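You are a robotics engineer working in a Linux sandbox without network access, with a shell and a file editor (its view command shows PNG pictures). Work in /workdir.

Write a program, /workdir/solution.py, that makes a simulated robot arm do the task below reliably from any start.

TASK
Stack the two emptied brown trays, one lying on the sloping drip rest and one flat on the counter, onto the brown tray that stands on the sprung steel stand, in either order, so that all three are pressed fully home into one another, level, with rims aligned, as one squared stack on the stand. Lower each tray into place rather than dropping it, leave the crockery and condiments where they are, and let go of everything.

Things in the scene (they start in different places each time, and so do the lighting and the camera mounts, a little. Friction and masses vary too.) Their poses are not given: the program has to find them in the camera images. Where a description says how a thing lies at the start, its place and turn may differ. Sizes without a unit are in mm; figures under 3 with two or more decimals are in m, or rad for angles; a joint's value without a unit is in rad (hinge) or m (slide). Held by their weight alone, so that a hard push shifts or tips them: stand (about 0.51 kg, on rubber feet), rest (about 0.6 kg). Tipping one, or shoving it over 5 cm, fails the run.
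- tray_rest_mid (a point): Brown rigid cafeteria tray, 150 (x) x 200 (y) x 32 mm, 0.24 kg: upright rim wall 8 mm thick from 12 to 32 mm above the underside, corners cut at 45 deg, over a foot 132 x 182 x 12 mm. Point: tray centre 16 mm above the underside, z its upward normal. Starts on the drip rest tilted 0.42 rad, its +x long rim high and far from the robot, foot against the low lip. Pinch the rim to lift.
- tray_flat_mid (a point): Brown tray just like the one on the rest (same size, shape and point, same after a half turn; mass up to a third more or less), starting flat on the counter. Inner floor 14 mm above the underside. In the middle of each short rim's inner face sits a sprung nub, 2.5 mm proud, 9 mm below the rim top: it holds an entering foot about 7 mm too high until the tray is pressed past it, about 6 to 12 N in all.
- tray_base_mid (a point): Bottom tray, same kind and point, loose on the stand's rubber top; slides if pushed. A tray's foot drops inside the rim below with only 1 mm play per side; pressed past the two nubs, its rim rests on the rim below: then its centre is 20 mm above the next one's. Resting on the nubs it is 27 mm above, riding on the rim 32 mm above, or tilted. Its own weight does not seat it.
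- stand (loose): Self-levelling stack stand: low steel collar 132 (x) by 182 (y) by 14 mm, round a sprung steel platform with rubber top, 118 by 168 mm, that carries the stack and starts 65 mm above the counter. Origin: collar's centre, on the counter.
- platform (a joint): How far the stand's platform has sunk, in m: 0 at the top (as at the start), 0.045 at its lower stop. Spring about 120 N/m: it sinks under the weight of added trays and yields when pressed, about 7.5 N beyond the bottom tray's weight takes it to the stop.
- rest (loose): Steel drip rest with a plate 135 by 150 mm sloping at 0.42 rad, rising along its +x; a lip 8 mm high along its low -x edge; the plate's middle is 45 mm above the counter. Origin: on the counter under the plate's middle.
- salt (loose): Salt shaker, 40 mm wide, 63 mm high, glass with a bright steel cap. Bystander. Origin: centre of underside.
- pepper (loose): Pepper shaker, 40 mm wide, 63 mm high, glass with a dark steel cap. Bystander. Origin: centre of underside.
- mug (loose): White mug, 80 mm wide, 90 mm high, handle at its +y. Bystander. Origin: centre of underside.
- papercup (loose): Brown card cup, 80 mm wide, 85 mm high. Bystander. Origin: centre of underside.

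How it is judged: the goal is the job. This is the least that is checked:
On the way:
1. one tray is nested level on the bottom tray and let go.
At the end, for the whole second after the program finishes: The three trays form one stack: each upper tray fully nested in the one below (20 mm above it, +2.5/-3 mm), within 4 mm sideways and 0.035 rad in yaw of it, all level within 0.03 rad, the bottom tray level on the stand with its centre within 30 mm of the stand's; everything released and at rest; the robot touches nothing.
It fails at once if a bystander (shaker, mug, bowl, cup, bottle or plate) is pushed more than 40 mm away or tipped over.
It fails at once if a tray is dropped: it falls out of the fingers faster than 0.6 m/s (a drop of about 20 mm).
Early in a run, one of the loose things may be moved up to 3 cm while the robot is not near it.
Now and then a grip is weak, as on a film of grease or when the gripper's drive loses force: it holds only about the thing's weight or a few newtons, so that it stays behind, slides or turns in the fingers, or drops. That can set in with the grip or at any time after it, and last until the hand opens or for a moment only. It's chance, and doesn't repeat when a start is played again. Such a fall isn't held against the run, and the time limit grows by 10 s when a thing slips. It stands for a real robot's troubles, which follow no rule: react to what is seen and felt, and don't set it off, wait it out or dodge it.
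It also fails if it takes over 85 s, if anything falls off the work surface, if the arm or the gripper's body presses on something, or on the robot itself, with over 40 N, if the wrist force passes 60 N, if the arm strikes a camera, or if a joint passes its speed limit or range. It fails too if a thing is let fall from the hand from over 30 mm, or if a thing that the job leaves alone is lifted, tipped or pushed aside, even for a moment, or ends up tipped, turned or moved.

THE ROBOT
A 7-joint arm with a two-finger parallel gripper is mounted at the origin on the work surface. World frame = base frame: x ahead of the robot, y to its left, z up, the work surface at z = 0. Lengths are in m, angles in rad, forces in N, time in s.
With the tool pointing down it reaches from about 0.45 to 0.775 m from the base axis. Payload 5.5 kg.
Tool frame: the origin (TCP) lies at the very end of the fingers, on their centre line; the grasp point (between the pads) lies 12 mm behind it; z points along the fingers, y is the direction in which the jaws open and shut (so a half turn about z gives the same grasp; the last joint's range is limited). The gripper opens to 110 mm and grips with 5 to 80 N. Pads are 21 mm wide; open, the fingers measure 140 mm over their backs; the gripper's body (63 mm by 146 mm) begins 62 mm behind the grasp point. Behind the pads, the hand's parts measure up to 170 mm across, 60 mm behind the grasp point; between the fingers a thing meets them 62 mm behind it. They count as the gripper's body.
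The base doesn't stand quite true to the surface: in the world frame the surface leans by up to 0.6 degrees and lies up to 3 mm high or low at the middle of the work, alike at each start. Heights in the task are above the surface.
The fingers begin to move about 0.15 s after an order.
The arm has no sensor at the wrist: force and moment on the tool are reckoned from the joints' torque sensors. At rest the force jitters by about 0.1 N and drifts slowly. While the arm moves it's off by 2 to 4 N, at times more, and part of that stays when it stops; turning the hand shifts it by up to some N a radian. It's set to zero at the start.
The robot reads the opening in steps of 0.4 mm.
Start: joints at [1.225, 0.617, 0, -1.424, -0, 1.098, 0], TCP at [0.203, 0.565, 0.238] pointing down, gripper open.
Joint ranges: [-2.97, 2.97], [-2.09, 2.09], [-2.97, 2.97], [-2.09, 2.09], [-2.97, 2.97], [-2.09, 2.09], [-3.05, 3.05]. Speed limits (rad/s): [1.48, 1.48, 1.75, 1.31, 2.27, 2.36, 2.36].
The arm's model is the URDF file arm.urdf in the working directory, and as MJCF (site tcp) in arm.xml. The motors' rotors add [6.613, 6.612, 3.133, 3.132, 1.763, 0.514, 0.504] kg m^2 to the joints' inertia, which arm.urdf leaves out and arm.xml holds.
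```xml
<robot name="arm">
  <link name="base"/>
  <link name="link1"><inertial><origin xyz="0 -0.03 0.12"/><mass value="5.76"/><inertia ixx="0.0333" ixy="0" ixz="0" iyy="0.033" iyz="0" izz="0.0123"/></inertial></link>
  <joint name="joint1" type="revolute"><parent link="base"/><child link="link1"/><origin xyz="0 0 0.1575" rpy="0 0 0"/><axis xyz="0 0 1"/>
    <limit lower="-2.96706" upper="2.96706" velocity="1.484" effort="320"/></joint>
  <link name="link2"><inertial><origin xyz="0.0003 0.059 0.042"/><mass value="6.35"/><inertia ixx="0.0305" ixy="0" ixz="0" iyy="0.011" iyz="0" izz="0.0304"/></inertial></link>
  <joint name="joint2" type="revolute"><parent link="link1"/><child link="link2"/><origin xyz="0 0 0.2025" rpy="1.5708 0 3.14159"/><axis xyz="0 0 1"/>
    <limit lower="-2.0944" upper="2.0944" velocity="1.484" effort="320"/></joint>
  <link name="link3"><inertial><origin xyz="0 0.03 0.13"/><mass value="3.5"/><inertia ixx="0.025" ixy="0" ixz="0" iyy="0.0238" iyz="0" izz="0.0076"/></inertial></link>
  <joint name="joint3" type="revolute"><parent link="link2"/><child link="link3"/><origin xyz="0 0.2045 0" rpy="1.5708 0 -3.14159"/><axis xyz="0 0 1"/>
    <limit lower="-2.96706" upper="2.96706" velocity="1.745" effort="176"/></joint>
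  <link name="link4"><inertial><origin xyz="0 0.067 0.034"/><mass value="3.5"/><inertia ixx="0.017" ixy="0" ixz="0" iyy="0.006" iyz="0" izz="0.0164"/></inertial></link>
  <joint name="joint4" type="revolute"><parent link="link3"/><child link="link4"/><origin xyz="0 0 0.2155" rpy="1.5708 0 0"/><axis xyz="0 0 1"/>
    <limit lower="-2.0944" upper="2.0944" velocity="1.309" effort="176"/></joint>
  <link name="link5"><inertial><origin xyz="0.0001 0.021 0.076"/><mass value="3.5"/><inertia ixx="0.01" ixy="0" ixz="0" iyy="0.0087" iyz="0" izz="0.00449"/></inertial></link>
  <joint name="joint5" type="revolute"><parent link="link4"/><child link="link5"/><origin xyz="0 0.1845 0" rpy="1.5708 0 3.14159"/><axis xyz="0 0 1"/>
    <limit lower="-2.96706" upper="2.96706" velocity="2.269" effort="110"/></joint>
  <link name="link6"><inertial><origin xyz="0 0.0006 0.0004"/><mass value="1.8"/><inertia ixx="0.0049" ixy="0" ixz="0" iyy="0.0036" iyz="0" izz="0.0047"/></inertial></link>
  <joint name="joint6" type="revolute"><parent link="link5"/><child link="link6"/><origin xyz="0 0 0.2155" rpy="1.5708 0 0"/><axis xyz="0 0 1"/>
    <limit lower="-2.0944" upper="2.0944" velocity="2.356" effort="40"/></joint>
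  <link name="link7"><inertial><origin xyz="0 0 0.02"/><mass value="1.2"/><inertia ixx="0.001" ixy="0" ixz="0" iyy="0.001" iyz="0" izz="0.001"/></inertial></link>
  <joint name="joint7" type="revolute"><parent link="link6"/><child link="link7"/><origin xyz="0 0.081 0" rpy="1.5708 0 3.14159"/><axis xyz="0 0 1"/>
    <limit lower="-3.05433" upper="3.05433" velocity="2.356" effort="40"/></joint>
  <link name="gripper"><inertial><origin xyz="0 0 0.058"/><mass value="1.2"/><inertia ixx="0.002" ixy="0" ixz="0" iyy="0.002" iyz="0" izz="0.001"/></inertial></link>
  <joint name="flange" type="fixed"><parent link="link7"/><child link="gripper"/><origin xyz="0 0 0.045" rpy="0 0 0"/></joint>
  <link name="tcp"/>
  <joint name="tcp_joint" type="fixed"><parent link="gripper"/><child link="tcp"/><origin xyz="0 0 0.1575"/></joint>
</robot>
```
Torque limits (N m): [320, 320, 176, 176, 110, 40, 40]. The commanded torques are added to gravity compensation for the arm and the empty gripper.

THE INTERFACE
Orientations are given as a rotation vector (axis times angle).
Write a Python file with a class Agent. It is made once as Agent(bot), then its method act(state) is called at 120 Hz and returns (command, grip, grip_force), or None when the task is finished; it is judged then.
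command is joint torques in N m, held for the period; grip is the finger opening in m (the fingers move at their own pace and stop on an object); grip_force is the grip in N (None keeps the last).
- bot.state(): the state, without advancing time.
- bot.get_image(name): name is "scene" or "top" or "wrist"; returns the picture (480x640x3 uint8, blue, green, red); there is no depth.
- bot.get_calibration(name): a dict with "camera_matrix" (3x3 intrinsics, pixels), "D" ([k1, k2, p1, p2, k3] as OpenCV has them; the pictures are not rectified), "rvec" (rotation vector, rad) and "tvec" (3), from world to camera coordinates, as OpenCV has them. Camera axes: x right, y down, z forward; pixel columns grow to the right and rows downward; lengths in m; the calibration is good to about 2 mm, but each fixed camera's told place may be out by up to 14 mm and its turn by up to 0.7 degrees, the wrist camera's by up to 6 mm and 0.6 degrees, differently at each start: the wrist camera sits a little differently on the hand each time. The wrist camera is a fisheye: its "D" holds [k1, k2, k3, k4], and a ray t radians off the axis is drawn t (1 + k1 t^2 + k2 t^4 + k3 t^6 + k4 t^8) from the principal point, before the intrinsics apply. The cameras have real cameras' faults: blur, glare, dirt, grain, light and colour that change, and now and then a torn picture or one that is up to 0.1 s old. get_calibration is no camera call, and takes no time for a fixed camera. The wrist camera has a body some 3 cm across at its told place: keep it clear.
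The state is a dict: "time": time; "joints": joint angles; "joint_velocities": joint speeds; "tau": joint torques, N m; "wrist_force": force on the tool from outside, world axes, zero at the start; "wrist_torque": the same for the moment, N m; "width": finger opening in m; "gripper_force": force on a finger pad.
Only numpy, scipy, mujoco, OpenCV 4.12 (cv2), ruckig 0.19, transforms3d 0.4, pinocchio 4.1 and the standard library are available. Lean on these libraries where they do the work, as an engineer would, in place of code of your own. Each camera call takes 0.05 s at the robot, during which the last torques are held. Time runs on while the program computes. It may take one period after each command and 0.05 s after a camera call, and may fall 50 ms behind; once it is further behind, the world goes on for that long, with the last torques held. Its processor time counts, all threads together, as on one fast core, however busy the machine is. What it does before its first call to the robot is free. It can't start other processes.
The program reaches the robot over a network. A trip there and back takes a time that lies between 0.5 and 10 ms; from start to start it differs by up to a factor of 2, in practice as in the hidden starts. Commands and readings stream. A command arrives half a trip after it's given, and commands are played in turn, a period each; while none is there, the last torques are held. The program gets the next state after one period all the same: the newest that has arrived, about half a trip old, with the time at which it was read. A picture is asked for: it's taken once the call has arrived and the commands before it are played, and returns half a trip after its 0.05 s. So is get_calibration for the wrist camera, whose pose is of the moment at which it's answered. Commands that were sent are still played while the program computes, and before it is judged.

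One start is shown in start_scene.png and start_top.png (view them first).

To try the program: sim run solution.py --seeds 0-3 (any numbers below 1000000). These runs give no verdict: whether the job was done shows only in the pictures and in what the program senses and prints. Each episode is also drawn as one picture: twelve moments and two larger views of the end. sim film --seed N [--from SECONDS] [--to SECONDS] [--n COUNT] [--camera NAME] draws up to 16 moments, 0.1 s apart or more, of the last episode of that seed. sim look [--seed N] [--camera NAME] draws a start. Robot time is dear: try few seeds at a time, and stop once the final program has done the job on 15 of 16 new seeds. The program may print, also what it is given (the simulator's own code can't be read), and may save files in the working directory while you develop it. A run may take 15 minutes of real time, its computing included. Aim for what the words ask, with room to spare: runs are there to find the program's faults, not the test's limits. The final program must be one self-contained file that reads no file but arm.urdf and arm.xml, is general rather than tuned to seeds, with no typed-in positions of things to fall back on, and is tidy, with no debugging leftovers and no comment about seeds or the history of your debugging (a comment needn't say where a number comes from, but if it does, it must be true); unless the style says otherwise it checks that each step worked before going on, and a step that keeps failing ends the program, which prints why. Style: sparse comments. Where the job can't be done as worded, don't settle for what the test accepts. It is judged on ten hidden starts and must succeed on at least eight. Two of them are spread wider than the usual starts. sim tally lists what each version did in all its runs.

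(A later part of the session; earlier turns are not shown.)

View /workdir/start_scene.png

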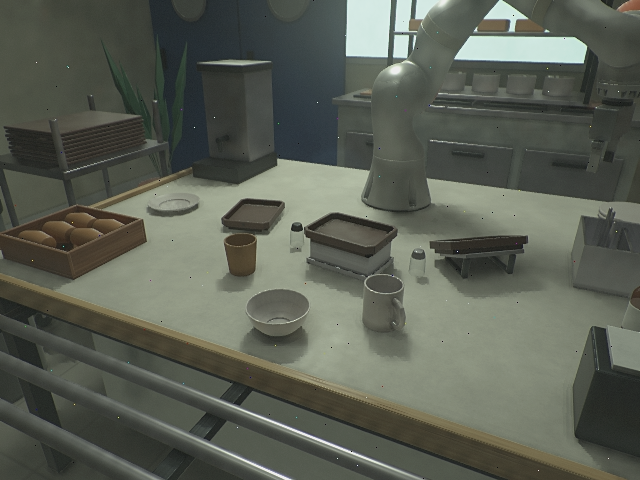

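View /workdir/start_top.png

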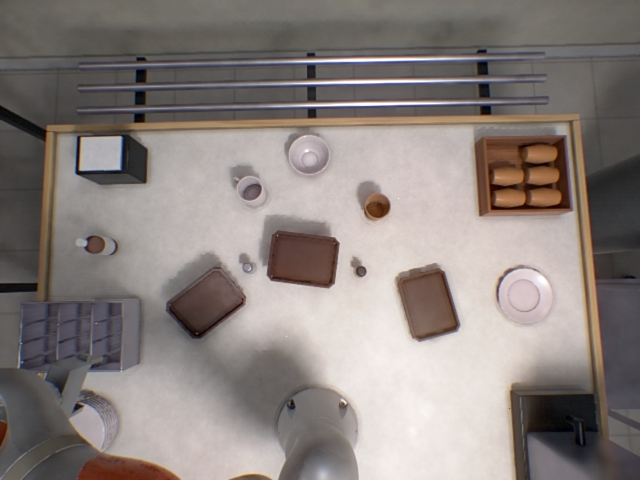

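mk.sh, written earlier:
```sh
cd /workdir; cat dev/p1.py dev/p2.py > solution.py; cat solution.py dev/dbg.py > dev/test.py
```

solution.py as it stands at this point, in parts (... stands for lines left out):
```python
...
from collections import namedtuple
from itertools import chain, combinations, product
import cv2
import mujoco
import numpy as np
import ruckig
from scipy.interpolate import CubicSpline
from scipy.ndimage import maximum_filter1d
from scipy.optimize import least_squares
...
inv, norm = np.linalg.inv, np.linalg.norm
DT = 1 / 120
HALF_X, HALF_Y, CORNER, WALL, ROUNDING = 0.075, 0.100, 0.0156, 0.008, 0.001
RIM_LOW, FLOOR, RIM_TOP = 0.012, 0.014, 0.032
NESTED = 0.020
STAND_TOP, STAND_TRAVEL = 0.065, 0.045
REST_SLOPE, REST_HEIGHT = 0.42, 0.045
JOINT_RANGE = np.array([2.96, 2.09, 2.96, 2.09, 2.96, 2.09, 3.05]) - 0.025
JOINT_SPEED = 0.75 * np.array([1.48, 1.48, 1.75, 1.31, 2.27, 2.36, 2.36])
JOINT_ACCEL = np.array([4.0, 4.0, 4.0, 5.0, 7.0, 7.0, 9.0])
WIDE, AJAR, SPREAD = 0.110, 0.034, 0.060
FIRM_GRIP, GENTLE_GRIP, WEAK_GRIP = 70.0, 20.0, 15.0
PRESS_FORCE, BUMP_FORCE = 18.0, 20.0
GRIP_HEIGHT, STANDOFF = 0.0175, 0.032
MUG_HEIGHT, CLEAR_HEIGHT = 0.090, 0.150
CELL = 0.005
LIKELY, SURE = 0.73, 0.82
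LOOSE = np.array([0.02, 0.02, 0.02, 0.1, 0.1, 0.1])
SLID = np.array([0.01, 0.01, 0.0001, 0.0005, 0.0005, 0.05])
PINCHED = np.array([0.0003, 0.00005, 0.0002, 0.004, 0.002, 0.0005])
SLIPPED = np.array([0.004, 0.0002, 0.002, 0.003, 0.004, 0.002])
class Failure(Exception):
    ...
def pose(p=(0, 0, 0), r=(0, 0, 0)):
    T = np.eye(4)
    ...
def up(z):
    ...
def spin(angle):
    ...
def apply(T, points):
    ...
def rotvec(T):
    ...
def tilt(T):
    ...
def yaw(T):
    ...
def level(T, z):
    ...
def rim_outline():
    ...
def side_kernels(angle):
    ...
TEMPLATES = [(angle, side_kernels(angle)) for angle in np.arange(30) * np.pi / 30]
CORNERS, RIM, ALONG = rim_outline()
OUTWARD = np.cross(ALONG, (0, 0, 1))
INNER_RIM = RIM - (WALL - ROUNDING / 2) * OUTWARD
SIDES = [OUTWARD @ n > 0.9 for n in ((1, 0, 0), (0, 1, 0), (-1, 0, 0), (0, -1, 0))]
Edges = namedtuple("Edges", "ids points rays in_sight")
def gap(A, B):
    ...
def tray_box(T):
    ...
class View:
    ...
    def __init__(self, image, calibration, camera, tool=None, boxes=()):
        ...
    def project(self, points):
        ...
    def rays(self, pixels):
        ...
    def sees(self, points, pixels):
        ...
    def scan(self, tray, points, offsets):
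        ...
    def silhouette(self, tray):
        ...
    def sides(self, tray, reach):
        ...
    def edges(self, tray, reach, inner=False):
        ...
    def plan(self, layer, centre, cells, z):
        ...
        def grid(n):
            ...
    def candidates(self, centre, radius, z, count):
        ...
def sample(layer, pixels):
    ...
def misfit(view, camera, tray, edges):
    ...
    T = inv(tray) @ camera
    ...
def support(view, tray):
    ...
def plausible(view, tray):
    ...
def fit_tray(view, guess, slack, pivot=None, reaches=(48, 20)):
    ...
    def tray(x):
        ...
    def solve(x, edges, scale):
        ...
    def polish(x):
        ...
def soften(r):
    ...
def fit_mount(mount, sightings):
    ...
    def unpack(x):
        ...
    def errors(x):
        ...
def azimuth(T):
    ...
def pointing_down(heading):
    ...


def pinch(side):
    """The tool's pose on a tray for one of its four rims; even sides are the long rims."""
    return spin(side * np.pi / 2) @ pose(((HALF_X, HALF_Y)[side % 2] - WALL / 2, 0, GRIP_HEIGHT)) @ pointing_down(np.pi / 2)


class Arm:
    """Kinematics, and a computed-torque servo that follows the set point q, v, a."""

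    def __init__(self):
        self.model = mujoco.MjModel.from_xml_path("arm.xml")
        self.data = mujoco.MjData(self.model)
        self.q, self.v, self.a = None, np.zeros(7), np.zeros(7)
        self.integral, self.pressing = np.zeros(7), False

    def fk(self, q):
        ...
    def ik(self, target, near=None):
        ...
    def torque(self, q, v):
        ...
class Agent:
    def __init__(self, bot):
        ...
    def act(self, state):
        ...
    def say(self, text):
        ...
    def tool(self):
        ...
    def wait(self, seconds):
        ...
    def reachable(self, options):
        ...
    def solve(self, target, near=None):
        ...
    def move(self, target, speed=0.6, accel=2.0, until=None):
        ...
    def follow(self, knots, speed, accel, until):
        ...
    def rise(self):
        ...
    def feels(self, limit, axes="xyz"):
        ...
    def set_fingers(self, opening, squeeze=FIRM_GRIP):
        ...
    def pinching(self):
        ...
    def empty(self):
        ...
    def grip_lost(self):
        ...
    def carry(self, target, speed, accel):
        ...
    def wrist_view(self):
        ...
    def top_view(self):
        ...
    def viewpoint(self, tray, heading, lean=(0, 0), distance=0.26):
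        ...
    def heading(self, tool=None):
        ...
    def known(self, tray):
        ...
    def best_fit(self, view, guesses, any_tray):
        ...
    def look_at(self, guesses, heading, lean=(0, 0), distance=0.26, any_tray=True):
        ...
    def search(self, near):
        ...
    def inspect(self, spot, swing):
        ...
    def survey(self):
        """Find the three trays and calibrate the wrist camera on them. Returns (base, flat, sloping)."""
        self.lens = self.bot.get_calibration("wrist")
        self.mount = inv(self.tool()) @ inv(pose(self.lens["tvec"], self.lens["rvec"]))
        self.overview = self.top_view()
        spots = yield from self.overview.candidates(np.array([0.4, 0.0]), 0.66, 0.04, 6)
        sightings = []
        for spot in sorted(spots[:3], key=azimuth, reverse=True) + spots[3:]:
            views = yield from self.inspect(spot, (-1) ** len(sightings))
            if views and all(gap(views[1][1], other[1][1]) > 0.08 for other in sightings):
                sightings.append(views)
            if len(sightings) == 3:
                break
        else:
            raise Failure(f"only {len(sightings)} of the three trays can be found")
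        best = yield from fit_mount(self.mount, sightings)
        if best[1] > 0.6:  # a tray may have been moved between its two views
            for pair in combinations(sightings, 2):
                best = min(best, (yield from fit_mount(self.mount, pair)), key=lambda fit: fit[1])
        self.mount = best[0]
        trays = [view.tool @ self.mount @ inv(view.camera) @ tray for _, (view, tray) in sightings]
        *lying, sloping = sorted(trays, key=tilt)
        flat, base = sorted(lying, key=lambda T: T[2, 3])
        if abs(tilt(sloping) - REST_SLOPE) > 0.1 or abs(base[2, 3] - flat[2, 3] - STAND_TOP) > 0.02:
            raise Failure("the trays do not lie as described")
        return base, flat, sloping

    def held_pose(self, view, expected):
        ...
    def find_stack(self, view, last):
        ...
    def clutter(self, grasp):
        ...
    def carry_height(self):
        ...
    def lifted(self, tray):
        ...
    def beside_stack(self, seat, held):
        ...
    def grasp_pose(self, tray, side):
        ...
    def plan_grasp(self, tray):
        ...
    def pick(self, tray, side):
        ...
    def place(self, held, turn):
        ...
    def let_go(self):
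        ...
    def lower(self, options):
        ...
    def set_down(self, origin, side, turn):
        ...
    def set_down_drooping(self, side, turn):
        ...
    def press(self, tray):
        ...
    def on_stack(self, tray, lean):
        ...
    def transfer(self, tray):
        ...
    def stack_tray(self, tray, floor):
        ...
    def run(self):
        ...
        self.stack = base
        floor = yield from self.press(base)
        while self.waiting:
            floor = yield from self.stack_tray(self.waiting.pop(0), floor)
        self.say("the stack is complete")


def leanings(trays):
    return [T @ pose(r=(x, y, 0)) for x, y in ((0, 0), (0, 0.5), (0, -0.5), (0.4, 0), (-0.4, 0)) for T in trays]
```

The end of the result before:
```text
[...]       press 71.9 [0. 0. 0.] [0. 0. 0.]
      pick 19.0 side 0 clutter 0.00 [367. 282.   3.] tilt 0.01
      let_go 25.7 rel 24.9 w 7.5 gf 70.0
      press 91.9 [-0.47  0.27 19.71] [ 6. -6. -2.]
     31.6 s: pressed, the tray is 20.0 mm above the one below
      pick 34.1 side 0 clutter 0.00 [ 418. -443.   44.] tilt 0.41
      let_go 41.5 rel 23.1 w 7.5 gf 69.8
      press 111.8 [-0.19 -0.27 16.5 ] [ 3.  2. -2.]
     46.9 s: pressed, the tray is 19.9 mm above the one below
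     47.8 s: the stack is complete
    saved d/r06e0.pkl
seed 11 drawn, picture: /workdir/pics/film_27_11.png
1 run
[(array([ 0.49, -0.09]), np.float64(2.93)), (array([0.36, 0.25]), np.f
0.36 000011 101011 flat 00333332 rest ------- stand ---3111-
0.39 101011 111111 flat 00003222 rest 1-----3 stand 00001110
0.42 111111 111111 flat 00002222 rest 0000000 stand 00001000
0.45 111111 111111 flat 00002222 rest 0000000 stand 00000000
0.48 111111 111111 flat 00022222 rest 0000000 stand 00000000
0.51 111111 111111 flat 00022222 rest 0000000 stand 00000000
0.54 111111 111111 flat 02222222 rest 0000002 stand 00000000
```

```bash
cd /workdir; python3 - <<'E'
exec(open('dev/ed.py').read())
p2.cut("        best = yield from fit_mount(self.mount, sightings)","        trays = [view.tool",'''        mount, error = yield from fit_mount(self.mount, sightings)
        if error > 0.36:  # a tray may have been moved between its two views
            for pair in combinations(sightings, 2):
                other, other_error = yield from fit_mount(self.mount, pair)
                if other_error < 0.85 * error:
                    mount, error = other, other_error
        self.mount = mount
''')
i=p2.s.index("\n\ndef leanings"); L=p2.s[i:]; p2.rep(L,""); p2.rep("\n\nclass Arm:",L+"\n\nclass Arm:")
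E
sh dev/mk.sh; cat solution.py; awk 'length>120{print FILENAME": "FNR}' solution.py
```

```text
"""Stack two trays onto the tray on the sprung stand.

Poses are 4x4 matrices. A tray's frame sits in the middle of its underside, y along its length.
Long-running steps are generators that yield once per control period.
"""
from collections import namedtuple
from itertools import chain, combinations, product

import cv2
import mujoco
import numpy as np
import ruckig
from scipy.interpolate import CubicSpline
from scipy.ndimage import maximum_filter1d
from scipy.optimize import least_squares

cv2.setNumThreads(1)
inv, norm = np.linalg.inv, np.linalg.norm

DT = 1 / 120
HALF_X, HALF_Y, CORNER, WALL, ROUNDING = 0.075, 0.100, 0.0156, 0.008, 0.001
RIM_LOW, FLOOR, RIM_TOP = 0.012, 0.014, 0.032
NESTED = 0.020
STAND_TOP, STAND_TRAVEL = 0.065, 0.045
REST_SLOPE, REST_HEIGHT = 0.42, 0.045

JOINT_RANGE = np.array([2.96, 2.09, 2.96, 2.09, 2.96, 2.09, 3.05]) - 0.025
JOINT_SPEED = 0.75 * np.array([1.48, 1.48, 1.75, 1.31, 2.27, 2.36, 2.36])
JOINT_ACCEL = np.array([4.0, 4.0, 4.0, 5.0, 7.0, 7.0, 9.0])
WIDE, AJAR, SPREAD = 0.110, 0.034, 0.060
FIRM_GRIP, GENTLE_GRIP, WEAK_GRIP = 70.0, 20.0, 15.0
PRESS_FORCE, BUMP_FORCE = 18.0, 20.0
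GRIP_HEIGHT, STANDOFF = 0.0175, 0.032
MUG_HEIGHT, CLEAR_HEIGHT = 0.090, 0.150
CELL = 0.005
LIKELY, SURE = 0.73, 0.82

LOOSE = np.array([0.02, 0.02, 0.02, 0.1, 0.1, 0.1])
SLID = np.array([0.01, 0.01, 0.0001, 0.0005, 0.0005, 0.05])
PINCHED = np.array([0.0003, 0.00005, 0.0002, 0.004, 0.002, 0.0005])
SLIPPED = np.array([0.004, 0.0002, 0.002, 0.003, 0.004, 0.002])


class Failure(Exception):
    pass


def pose(p=(0, 0, 0), r=(0, 0, 0)):
    T = np.eye(4)
    T[:3, :3] = cv2.Rodrigues(np.array(r, float))[0]
    T[:3, 3] = p
    return T


def up(z):
    return pose((0, 0, z))


def spin(angle):
    return pose(r=(0, 0, angle))


def apply(T, points):
    return points @ T[:3, :3].T + T[:3, 3]


def rotvec(T):
    return cv2.Rodrigues(np.ascontiguousarray(T[:3, :3]))[0].ravel()


def tilt(T):
    return np.arccos(np.clip(T[2, 2], -1, 1))


def yaw(T):
    return np.arctan2(-T[0, 1], T[1, 1])


def level(T, z):
    return pose((T[0, 3], T[1, 3], z), (0, 0, yaw(T)))


def rim_outline():
    """The rim's eight corners, and points along its sides with their directions."""
    a, b, c = HALF_X, HALF_Y, CORNER
    half = np.array([(a, c - b, 0), (a, b - c, 0), (a - c, b, 0), (c - a, b, 0)])
    corners = np.vstack([half, -half]) + (0, 0, RIM_TOP)
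    points, along = [], []
    for p, q in zip(corners, np.roll(corners, -1, 0)):
        length = norm(q - p)
        for s in np.linspace(0.005, length - 0.005, 3 + int(length / 0.007)):
            points.append(p + (q - p) * s / length)
            along.append((q - p) / length)
    return corners, np.array(points), np.array(along)


def side_kernels(angle):
    """Filters that respond to the step across each side of a level tray turned by `angle`."""
    x, y = np.mgrid[-28:29, -28:29] * CELL
    u, v = x * np.cos(angle) + y * np.sin(angle), y * np.cos(angle) - x * np.sin(angle)
    beyond = np.array([u - HALF_X, v - HALF_Y, -u - HALF_X, -v - HALF_Y])
    kernels = []
    for side, out in enumerate(beyond):
        band = (beyond.argmax(0) == side) & (abs(out) < 0.016)
        inside, outside = band & (out < 0), band & (out > 0)
        kernels.append((inside / inside.sum() - outside / outside.sum()).astype(np.float32))
    return kernels


TEMPLATES = [(angle, side_kernels(angle)) for angle in np.arange(30) * np.pi / 30]
CORNERS, RIM, ALONG = rim_outline()
OUTWARD = np.cross(ALONG, (0, 0, 1))
INNER_RIM = RIM - (WALL - ROUNDING / 2) * OUTWARD
SIDES = [OUTWARD @ n > 0.9 for n in ((1, 0, 0), (0, 1, 0), (-1, 0, 0), (0, -1, 0))]
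Edges = namedtuple("Edges", "ids points rays in_sight")


def gap(A, B):
    """Largest distance between like corners of two tray poses."""
    return min(norm(apply(A, CORNERS) - apply(B @ spin(a), CORNERS), axis=1).max() for a in (0, np.pi))


def tray_box(T):
    return T @ up(RIM_TOP / 2), np.array([HALF_X + 0.004, HALF_Y + 0.004, RIM_TOP / 2])


class View:
    """A picture, its camera's pose, and the boxes (pose, half sizes) that block the sight."""

    def __init__(self, image, calibration, camera, tool=None, boxes=()):
        self.K = np.array(calibration["camera_matrix"], float)
        self.D = np.array(calibration["D"], float)
        self.camera, self.tool, self.boxes = camera, tool, list(boxes)
        image = image.astype(np.float32)
        self.grey = cv2.cvtColor(image, cv2.COLOR_BGR2GRAY)
        b, g, r = cv2.split(cv2.log(cv2.GaussianBlur(image, (0, 0), 1.0) + 6))
        red = r - (b + g) / 2
        few = np.s_[:400:6, 20:620:6]
        counter = g[few] >= np.percentile(g[few], 80)
        red = np.clip((red - np.median(red[few][counter]) - 0.03) / 0.14, 0, 1)
        dark = np.clip((np.median(g[few][counter]) - g - 0.1) / 0.6, 0, 1)
        self.brown = 0.6 * red + 0.4 * dark

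    def project(self, points):
        local = apply(inv(self.camera), points)[:, None]
        model = cv2 if self.tool is None else cv2.fisheye
        return model.projectPoints(local, np.zeros(3), np.zeros(3), self.K, self.D)[0][:, 0]

    def rays(self, pixels):
        flat = cv2.fisheye.undistortPoints(pixels[:, None], self.K, self.D)[:, 0]
        rays = np.c_[flat, np.ones(len(flat))]
        return rays / norm(rays, axis=1, keepdims=True)

    def sees(self, points, pixels):
        seen = np.all((pixels > 5) & (pixels < (634, 474)), axis=1)
        seen &= apply(inv(self.camera), points)[:, 2] > 0.02
        for T, half in self.boxes:
            eye = apply(inv(T), self.camera[:3, 3])
            ray = apply(inv(T), points) - eye + 1e-12
            a, b = (-half - eye) / ray, (half - eye) / ray
            enter, leave = np.minimum(a, b).max(1), np.maximum(a, b).min(1)
            seen &= (enter > leave) | (enter > 1) | (leave < 0)
        return seen

    def scan(self, tray, points, offsets):
        """Pixels on lines that cross the rim outwards at `points`, and which points are in sight."""
        world = apply(tray, points)
        pixels = self.project(world)
        tangent = self.project(apply(tray, points + 1e-3 * ALONG)) - pixels
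        tangent /= norm(tangent, axis=1, keepdims=True)
        grid = pixels[:, None] + (tangent[:, ::-1] * (-1, 1))[:, None] * offsets[:, None]
        grey = np.mean([sample(self.grey, grid + k * tangent[:, None]) for k in range(-3, 4)], 0)
        lag = round(1 / (offsets[1] - offsets[0]))
        slope = np.pad(grey[:, 2 * lag:] - grey[:, :-2 * lag], ((0, 0), (lag, lag)))
        return grid, slope, self.sees(world, pixels)

    def silhouette(self, tray):
        sight = apply(inv(tray), self.camera[:3, 3]) - RIM
        slant = np.sum(sight * OUTWARD, 1) / np.maximum(sight[:, 2], 0.01)
        points = RIM - OUTWARD * (ROUNDING * (1 + abs(slant) - np.hypot(1, slant)))[:, None]
        points[slant > 0, 2] = RIM_LOW
        return points

    def sides(self, tray, reach):
        """Search within `reach` pixels for each straight side of the rim: a brown band between two edges."""
        points, offsets = self.silhouette(tray), np.arange(-reach - 8.0, reach + 9.0)
        grid, outer, seen = self.scan(tray, points, offsets)
        inner_grid, inner, _ = self.scan(tray, INNER_RIM, offsets)
        faint = 3 + 3 * np.median(abs(outer))
        brown = sample(self.brown, grid)
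        evidence = np.tanh(np.maximum(outer, -0.5 * outer) / faint)
        evidence += 0.7 * maximum_filter1d(np.tanh(abs(inner) / faint), 3, 1)
        evidence += 0.5 * sample(self.brown, (grid + inner_grid) / 2) + 0.5 * np.roll(brown, 3, 1) - 1.2 * np.roll(brown, -5, 1)
        ids, pixels = [], []
        for side in SIDES:
            rows = np.flatnonzero(seen & side)
            if len(rows) < 4:
                continue
            slants = np.arange(-0.7 * reach, 0.7 * reach, 0.7)[:, None, None] * (rows - rows.mean()) / 25
            lines = (np.arange(8, len(offsets) - 8)[:, None] + slants).reshape(-1, len(rows))
            lines = np.clip(lines.round().astype(int), 3, len(offsets) - 6)
            best = lines[np.argmax((evidence[rows, lines] - 0.15 * (offsets[lines] / reach) ** 2).sum(1))]
            ids.extend(rows)
            pixels.extend(grid[rows, best])
        return Edges(ids, points[ids], self.rays(np.array(pixels)), seen.sum()) if len(ids) >= 12 else None

    def edges(self, tray, reach, inner=False):
        """The silhouette, or the rim's inner edge, to a fraction of a pixel."""
        points = INNER_RIM if inner else self.silhouette(tray)
        grid, slope, seen = self.scan(tray, points, np.arange(-reach - 1.5, reach + 1.6, 0.5))
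        slope = abs(slope) if inner else np.maximum(slope, -0.5 * slope)
        rows, best = np.arange(len(points)), np.argmax(slope[:, 3:-3], 1) + 3
        before, peak, after = (slope[rows, best + k] for k in (-1, 0, 1))
        shift = (after - before) / (2 * (2 * peak - before - after) + 1e-9)
        pixels = grid[rows, best] + shift[:, None] * (grid[:, 1] - grid[:, 0])
        ids = np.flatnonzero(seen & (peak > 2.5) & (peak >= before) & (peak >= after))
        return Edges(ids, points[ids], self.rays(pixels[ids]), seen.sum()) if len(ids) >= 12 else None

    def plan(self, layer, centre, cells, z):
        """`layer` as seen on the level plane z: a map indexed [x, y], and each cell's place."""
        def grid(n):
            ticks = ((np.arange(n) + 0.5) / n - 0.5) * cells * CELL
            return np.stack(np.meshgrid(centre[0] + ticks, centre[1] + ticks, [z], indexing="ij"), -1)[:, :, 0]
        n = cells // 4
        pixels = self.project(grid(n).reshape(-1, 3)).reshape(n, n, 2)
        return sample(layer, cv2.resize(pixels, (cells, cells))), grid(cells)

    def candidates(self, centre, radius, z, count):
        """The likeliest level trays with their underside at z, by matching the outline."""
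        closed = cv2.morphologyEx(cv2.blur(self.grey, (2, 2)), cv2.MORPH_CLOSE, np.ones((9, 9)))
        lines = np.clip(3 * (0.92 - self.grey / (closed + 1)), 0, 1)  # all that glare leaves of a tray
        cells = 4 * int((radius + 0.14) / CELL / 2)
        brown, places = self.plan(np.maximum(self.brown, lines), centre, cells, z + RIM_TOP)
        scores = []
        for _, kernels in TEMPLATES:
            steps = []
            for pair in (kernels[:2], kernels[2:]):
                steps += [cv2.filter2D(brown, -1, kernel) for kernel in pair]
                yield
            scores.append((np.mean(steps, 0) + np.min(steps, 0)) / 2)
        score, turn = np.max(scores, 0), np.argmax(scores, 0)
        span = norm(places[..., :2], axis=2)
        score[(span < 0.3) | (span > 0.83) | (places[..., 0] < 0.1)] = 0
        score[norm(places[..., :2] - centre[:2], axis=2) > radius] = 0
        found = []
        while len(found) < count and score.max() > 0.08:
            cell = np.unravel_index(score.argmax(), score.shape)
            found.append(pose((*places[cell][:2], z), (0, 0, TEMPLATES[turn[cell]][0])))
            score[norm(places - places[cell], axis=2) < 0.13] = 0
        return found


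def sample(layer, pixels):
    return cv2.remap(layer, pixels.astype(np.float32), None, cv2.INTER_LINEAR, borderMode=cv2.BORDER_REPLICATE)


def misfit(view, camera, tray, edges):
    """Pixels between each measured ray and its edge of the model."""
    T = inv(tray) @ camera
    planes = np.cross(edges.points - T[:3, 3], ALONG[edges.ids])
    return view.K[0, 0] * np.sum(planes * (edges.rays @ T[:3, :3].T), 1) / norm(planes, axis=1)


def support(view, tray):
    """How much of the tray's visible rim the picture bears out, from 0 to 1."""
    total = 0.0
    for inner, weight, width in ((False, 0.7, 0.7), (True, 0.3, 1.5)):
        edges = view.edges(tray, 2, inner)
        if edges is not None:
            total += weight * np.exp(-(misfit(view, view.camera, tray, edges) / width) ** 2).sum() / edges.in_sight
    return total


def plausible(view, tray):
    rim = apply(tray, RIM)
    return rim[:, 2].min() > 0.005 and tilt(tray) < 1.0 and view.sees(rim, view.project(rim)).mean() > 0.6


def fit_tray(view, guess, slack, pivot=None, reaches=(48, 20)):
    """Fit a tray that may differ from `guess` by about `slack` along and about the axes of `pivot`.

    Returns the pose and its support.
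    """
    pivot = guess if pivot is None else pivot
    lever = inv(pivot) @ guess

    def tray(x):
        return pivot @ pose(*(x * slack).reshape(2, 3)) @ lever

    def solve(x, edges, scale):
        if edges is None:
            return x
        return least_squares(lambda x: np.r_[soften(misfit(view, view.camera, tray(x), edges) / scale), x],
                             x, max_nfev=10, ftol=1e-3).x

    def polish(x):
        for reach in (3, 2):
            yield
            x = solve(x, view.edges(tray(x), reach), reach / 4)
        yield
        return x, support(view, tray(x))

    x, sides = np.zeros(6), None
    for reach in reaches:
        sides = view.sides(tray(x), reach)
        yield
        x = solve(x, sides, reach / 6)
    best = yield from polish(x)
    # Glare can blend a rim into the counter, so that its inner edge is taken for the silhouette.
    for side in SIDES:
        if sides is not None and 0.4 < best[1] < SURE:
            points = np.where(side[sides.ids, None], INNER_RIM[sides.ids], sides.points)
            other = yield from polish(solve(x, sides._replace(points=points), 10))
            best = max(best, other, key=lambda fit: fit[1])
    return tray(best[0]), best[1]


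def soften(r):
    """Residuals whose squares sum to the Cauchy loss."""
    return np.sign(r) * np.sqrt(np.log1p(r * r))


def fit_mount(mount, sightings):
    """Adjust the wrist camera's mount so that all views of each tray agree.

    `sightings` holds a list of (view, tray) for each tray. Returns the mount and the misfit left.
    """
    data = [(i, view, view.edges(seen, 2)) for i, views in enumerate(sightings) for view, seen in views]
    slack = np.repeat((0.004, 0.007), 3)

    def unpack(x):
        steps = [pose(*s.reshape(2, 3)) for s in x[1:].reshape(-1, 6) * slack]
        return mount @ steps[0], [views[0][1] @ step for views, step in zip(sightings, steps[1:])]

    def errors(x):
        new, trays = unpack(x)
        return np.concatenate([misfit(view, view.tool @ new, trays[i], edges) for i, view, edges in data]) - x[0]

    x = np.zeros(7 + 6 * len(sightings))  # edge bias, mount, trays
    for scale in (5.0, 0.5):
        x = least_squares(lambda x: np.r_[soften(errors(x) / scale), x], x, max_nfev=30, ftol=1e-5).x
        yield
    return unpack(x)[0], np.percentile(abs(errors(x)), 85)


def azimuth(T):
    return np.arctan2(T[1, 3], T[0, 3])


def pointing_down(heading):
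    """The tool upright, with its camera's side towards `heading`."""
    return spin(heading) @ pose(r=(0, np.pi, 0))


def pinch(side):
    """The tool's pose on a tray for one of its four rims; even sides are the long rims."""
    return spin(side * np.pi / 2) @ pose(((HALF_X, HALF_Y)[side % 2] - WALL / 2, 0, GRIP_HEIGHT)) @ pointing_down(np.pi / 2)
< truncated lines 358-598 >
...    tray = yield from self.best_fit(view, leanings(nearby), any_tray)
            if tray is not None:
                break
        return tray, view

    def search(self, near):
        """Find a tray that is not where it was expected."""
        self.opening = WIDE
        yield from self.rise()
        for turn, distance in ((0, 0.42), (0.7, 0.5), (-0.7, 0.5)):
            yield from self.move(self.viewpoint(level(near, 0), self.heading() + turn, distance=distance))
            view = yield from self.wrist_view()
            spots = []
            for z in (0.0, 0.06):
                spots += yield from view.candidates(near[:3, 3], 0.25, z, 2 if turn == 0 else 3)
            spots.sort(key=lambda spot: norm(spot[:2, 3] - near[:2, 3]))
            tray = yield from self.best_fit(view, [self.stack @ up(NESTED), *leanings(spots)], False)
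            if tray is not None:
                return tray
        raise Failure("the loose tray cannot be found")

    def inspect(self, spot, swing):
        """Two differently turned and leaning views of the tray at `spot`, or None if there is none."""
        if spot[:2, 0] @ spot[:2, 3] < 0:
            spot = spot @ spin(np.pi)
        guesses = [level(spot, STAND_TOP), level(spot, 0), level(spot, REST_HEIGHT) @ pose(r=(0, -REST_SLOPE, 0))]
        views = []
        for turn, lean, distance in ((swing, (0, -0.05), 0.28), (-swing, (0.1 * swing, -0.4), 0.27)):
            tray, view = yield from self.look_at(guesses, azimuth(spot) + 0.7 * turn, lean, distance)
            if tray is None:
                return None
            guesses = [tray]
            views.append((view, tray))
        return views

    def survey(self):
        """Find the three trays and calibrate the wrist camera on them. Returns (base, flat, sloping)."""
        self.lens = self.bot.get_calibration("wrist")
        self.mount = inv(self.tool()) @ inv(pose(self.lens["tvec"], self.lens["rvec"]))
        self.overview = self.top_view()
        spots = yield from self.overview.candidates(np.array([0.4, 0.0]), 0.66, 0.04, 6)
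        sightings = []
        for spot in sorted(spots[:3], key=azimuth, reverse=True) + spots[3:]:
            views = yield from self.inspect(spot, (-1) ** len(sightings))
            if views and all(gap(views[1][1], other[1][1]) > 0.08 for other in sightings):
                sightings.append(views)
            if len(sightings) == 3:
                break
        else:
            raise Failure(f"only {len(sightings)} of the three trays can be found")
        mount, error = yield from fit_mount(self.mount, sightings)
        if error > 0.36:  # a tray may have been moved between its two views
            for pair in combinations(sightings, 2):
                other, other_error = yield from fit_mount(self.mount, pair)
                if other_error < 0.85 * error:
                    mount, error = other, other_error
        self.mount = mount
        trays = [view.tool @ self.mount @ inv(view.camera) @ tray for _, (view, tray) in sightings]
        *lying, sloping = sorted(trays, key=tilt)
        flat, base = sorted(lying, key=lambda T: T[2, 3])
        if abs(tilt(sloping) - REST_SLOPE) > 0.1 or abs(base[2, 3] - flat[2, 3] - STAND_TOP) > 0.02:
            raise Failure("the trays do not lie as described")
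        return base, flat, sloping

    def held_pose(self, view, expected):
        """The tray's pose in the tool frame, or None if it does not sit well between the fingers."""
        guess = view.tool @ expected
        tray, score = yield from fit_tray(view, guess, PINCHED, view.tool, ())
        if score < 0.6:
            slipped, slipped_score = yield from fit_tray(view, guess, SLIPPED, view.tool)
            if slipped_score > score + 0.1:
                tray, score = slipped, slipped_score
        held = inv(view.tool) @ tray
        return held if score > 0.45 and gap(held, expected) < 0.02 else None

    def find_stack(self, view, last):
        shifts = 0, -0.025, 0.025
        for turn, x, y in product((0, -0.22, 0.22), shifts, shifts):
            stack, score = yield from fit_tray(view, last @ pose((x, y, 0), (0, 0, turn)), SLID)
            if score > LIKELY or score > 0.5 and gap(stack, last) < 0.002:
                return stack
        return None

    # The job

    def clutter(self, grasp):
        """How much stands under the part of the hand that overhangs the tray."""
        x, y = np.mgrid[-0.04:0.041:0.01, -0.09:-0.024:0.005].reshape(2, -1)
        body = apply(grasp, np.c_[x, y, np.full_like(x, -0.072)])
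        hits = int(body[:, 2].min() < 0.015)
        for other in [self.stack, *self.waiting]:
            local = apply(inv(other), body)
            hits += np.any(np.all(np.c_[abs(local[:, :2]), local[:, 2]] < (HALF_X, HALF_Y, RIM_TOP + 0.005), 1))
        contrast = cv2.morphologyEx(cv2.blur(self.overview.grey, (3, 3)), cv2.MORPH_GRADIENT, np.ones((3, 3)))
        return 4 * hits + np.mean(sample(contrast, self.overview.project(body)[None]) > 18) * (body[:, 2].min() < 0.12)

    def carry_height(self):
        return max(MUG_HEIGHT, *(apply(T, CORNERS)[:, 2].max() for T in [self.stack, *self.waiting])) + 0.014

    def lifted(self, tray):
        return level(tray, max(self.carry_height(), tray[2, 3] + 0.03))

    def beside_stack(self, seat, held):
        """Tool poses from which the wrist camera sees the stack past the held tray."""
        above = up(self.carry_height() - seat[2, 3]) @ seat @ inv(held)
        return [above @ pose((0.012, y, 0)) for y in (0.07, 0.05, 0.03)]

    def grasp_pose(self, tray, side):
        """Where to pinch. On a high rim near the base the tool leans less, and closing levels the tray."""
        square = tray @ pinch(side)
        for ease in np.clip(-square[2, 1], 0, (0, 0.06, 0.12, 0.2, 0.3)):
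            grasp = square @ up(-0.007) @ pose(r=(-ease, 0, 0)) @ up(0.007)
            if all(self.arm.ik(T) is not None for T in (grasp @ up(-STANDOFF), grasp)):
                return grasp
        return None

    def plan_grasp(self, tray):
        """Choose the rim to pinch and the way round to stack. Returns (side, turn)."""
        plans = []
        for side in range(4):
            grasp = self.grasp_pose(tray, side)
            yield
            if grasp is None:
                continue
            picks = [self.arm.ik(T) for T in (grasp, self.lifted(tray) @ pinch(side))]
            penalty = 6 * self.clutter(grasp) + 5 * (side % 2)
            penalty += sum(12 for spot in self.blocked if norm(spot - grasp[:3, 3]) < 0.01)
            yield
            for turn in (0, np.pi):
                seat = self.stack @ spin(turn)
                qs = picks + [self.arm.ik(T) for T in (seat @ pinch(side), self.beside_stack(seat, inv(pinch(side)))[-1])]
                if all(q is not None for q in qs):
                    cramped = max(0.15 - (JOINT_RANGE - abs(np.array(qs))).min(), 0)
                    cost = penalty + 10 * cramped + 0.3 * abs(qs[3][6] - qs[0][6])
                    plans.append((cost + 0.15 * abs(qs[0][6] - self.arm.q[6]), side, turn))
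                yield
        if not plans:
            raise Failure("no rim of the tray is within reach")
        return min(plans)[1:]

    def pick(self, tray, side):
        """Pinch the rim and lift the tray level. Returns its pose in the tool frame, or None."""
        grasp = self.grasp_pose(tray, side)
        self.opening = AJAR
        yield from self.move(grasp @ up(-STANDOFF))
        if not (yield from self.move(grasp, 0.04, 0.4, self.feels(7))):
            self.blocked.append(grasp[:3, 3])
            return None
        if tilt(inv(grasp) @ tray @ pinch(side)) > 0.03:
            yield from self.set_fingers(0, GENTLE_GRIP)
        yield from self.set_fingers(0)
        lifts = [up(0.02) @ grasp @ up(-0.01)] * bool(tilt(tray) > 0.05) + [self.lifted(tray) @ pinch(side)]
        for target in lifts:
            if not (yield from self.carry(target, 0.25, 0.8)):
                return None
        view = yield from self.wrist_view()
        return (yield from self.held_pose(view, inv(pinch(side))))

    def place(self, held, turn):
        """Line the held tray up with the stack, lower it until it is borne, and let go."""
        seat = self.stack @ spin(turn)
        for attempt in range(3):
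            beside = self.reachable(self.beside_stack(seat, held)) @ up(-0.01 * attempt)
            if not (yield from self.carry(beside, 0.5, 1.2)):
                return False
            view = yield from self.wrist_view()
            seen = yield from self.held_pose(view, held)
            view.boxes.append(tray_box(view.tool @ (held if seen is None else seen)))
            found = yield from self.find_stack(view, seat)
            if found is not None:
                moved, seat = gap(seat, found), found
                if seen is not None and moved < 0.015:
                    break
        else:
            return False
        self.stack, grip = seat @ spin(-turn), inv(seen)
        if not (yield from self.carry(seat @ up(RIM_TOP + 0.006) @ grip, 0.2, 0.8)):
            return False
        yield from self.wait(0.15)
        yield from self.move(seat @ grip, 0.015, 0.2, self.feels(5, "z"))
        yield from self.let_go()
        return True

    def let_go(self):
        yield from self.set_fingers(AJAR)
        yield from self.move(self.reachable([self.tool() @ up(-STANDOFF), up(STANDOFF) @ self.tool()]), 0.25, 1.5)

    def lower(self, options):
        borne = self.feels(7)
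        yield from self.move(self.reachable(options), 0.045, 0.4, lambda: borne() or self.empty())

    def set_down(self, origin, side, turn):
        """Free the hand after a try has gone wrong, without letting the tray fall."""
        if self.opening == 0 and not self.empty():
            tool, grasp = self.tool(), self.grasp_pose(origin, side)
            near_origin = norm(tool[:2, 3] - grasp[:2, 3]) < 0.04
            if near_origin or (yield from self.carry(self.lifted(origin) @ pinch(side), 0.4, 1.0)):
                yield from self.lower([grasp])
            elif not self.empty():
                yield from self.set_down_drooping(side, turn)
        yield from self.let_go()

    def set_down_drooping(self, side, turn):
        tool = self.tool()
        if norm((inv(self.stack) @ tool @ inv(pinch(side)))[:2, 3]) < 0.12:
            seat = self.stack @ spin(turn) @ up(NESTED) @ pinch(side)
            yield from self.move(up(tool[2, 3] - seat[2, 3]) @ seat, 0.12, 0.6, self.empty)
            yield from self.lower([seat])
        else:
            # Drawing the rim away while lowering lays the tray face up.
            low = up(GRIP_HEIGHT - tool[2, 3]) @ tool
            yield from self.lower([low @ pose((0, -0.03, 0)), low])

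    def press(self, tray):
        """Press the tray's floor until all is firm. Returns the floor's height under that load."""
        self.opening = SPREAD
        centre = self.stack.copy()
        centre[:3, 3] = tray[:3, 3]
        square = sorted((centre @ pointing_down(a) for a in (-np.pi / 2, np.pi / 2)),
                        key=lambda T: -T[:3, 0] @ self.tool()[:3, 0])
        leaning = [pose(tray[:3, 3]) @ pointing_down(azimuth(tray)) @ pose(r=(0, a, 0)) for a in (0.12, -0.12, 0.25, -0.25)]
        depth = STAND_TRAVEL + RIM_LOW
        low = self.reachable(up(FLOOR - depth) @ T for T in square + leaning)
        above = up(depth + 0.028) @ low
        yield from self.move(above)
        yield from self.move(up(depth + 0.004 + 0.045 * tilt(tray)) @ low, 0.1, 1.0)
        yield from self.wait(0.1)
        firm, still_firm = self.feels(PRESS_FORCE, "z"), self.feels(PRESS_FORCE - 2, "z")
        self.arm.pressing = True
        for speed in (0.013, 0.008, 0.008, 0.008, 0.008):
            yield from self.move(low, speed, 0.2, firm)
            yield from self.wait(0.2)
            if still_firm():
                break
        else:
            raise Failure("the stack does not bear the press")
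        tool = self.arm.fk(self.state["joints"])
        yield from self.move(above, 0.08, 0.4)
        self.arm.pressing = False
        return tool[2, 3] - 0.0105 * abs(tool[2, 0])

    def on_stack(self, tray, lean):
        offset = inv(self.stack) @ tray
        return np.all(abs(offset[:2, 3]) < 0.003) and abs(offset[0, 1]) < 0.025 and tilt(offset) < lean

    def transfer(self, tray):
        """Try to bring the tray onto the stack. Returns where it lies afterwards."""
        side, _ = yield from self.plan_grasp(tray)
        self.opening = WIDE
        heading = self.heading(tray @ pinch(side))
        lean = 0.8 * rotvec(inv(pointing_down(heading)) @ tray @ pinch(side))[:2]
        seen, _ = yield from self.look_at([tray], heading, lean, any_tray=False)
        if seen is None:
            return (yield from self.search(tray))
        side, turn = yield from self.plan_grasp(seen)
        held = yield from self.pick(seen, side)
        if held is not None and (yield from self.place(held, turn)):
            self.opening = SPREAD
            placed, _ = yield from self.look_at([self.stack @ up(NESTED)], self.heading(), any_tray=False)
            return (yield from self.search(self.stack)) if placed is None else placed
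        self.say("the tray is not held or seen well enough to place")
        yield from self.set_down(seen, side, turn)
        return (yield from self.search(self.tool() @ inv(pinch(side))))

    def stack_tray(self, tray, floor):
        """Add a tray to the stack, whose top floor presses down to the height `floor`. Returns the new height."""
        for _ in range(5):
            tray = yield from self.transfer(tray)
            if self.on_stack(tray, 0.13):
                pressed = yield from self.press(tray)
                self.say(f"pressed, the tray is {1000 * (pressed - floor):.1f} mm above the one below")
                tray, _ = yield from self.look_at([level(tray, tray[2, 3])], self.heading())
                if tray is None or pressed - floor < NESTED / 2:
                    raise Failure("the pressed tray is not on the stack")
                if self.on_stack(tray, 0.02) and abs(pressed - floor - NESTED) < 0.0015:
                    self.stack = tray
                    return pressed
            self.say("the tray is not home; taking it anew")
        raise Failure("a tray would not go home in five tries")

    def run(self):
        self.stack, *self.waiting = yield from self.survey()
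        base, _ = yield from self.look_at([self.stack], azimuth(self.stack))
        if base is None:
            raise Failure("the bottom tray cannot be made out")
        self.stack = base
        floor = yield from self.press(base)
        while self.waiting:
            floor = yield from self.stack_tray(self.waiting.pop(0), floor)
        self.say("the stack is complete")
solution.py: 193
solution.py: 357
solution.py: 728
solution.py: 818
```

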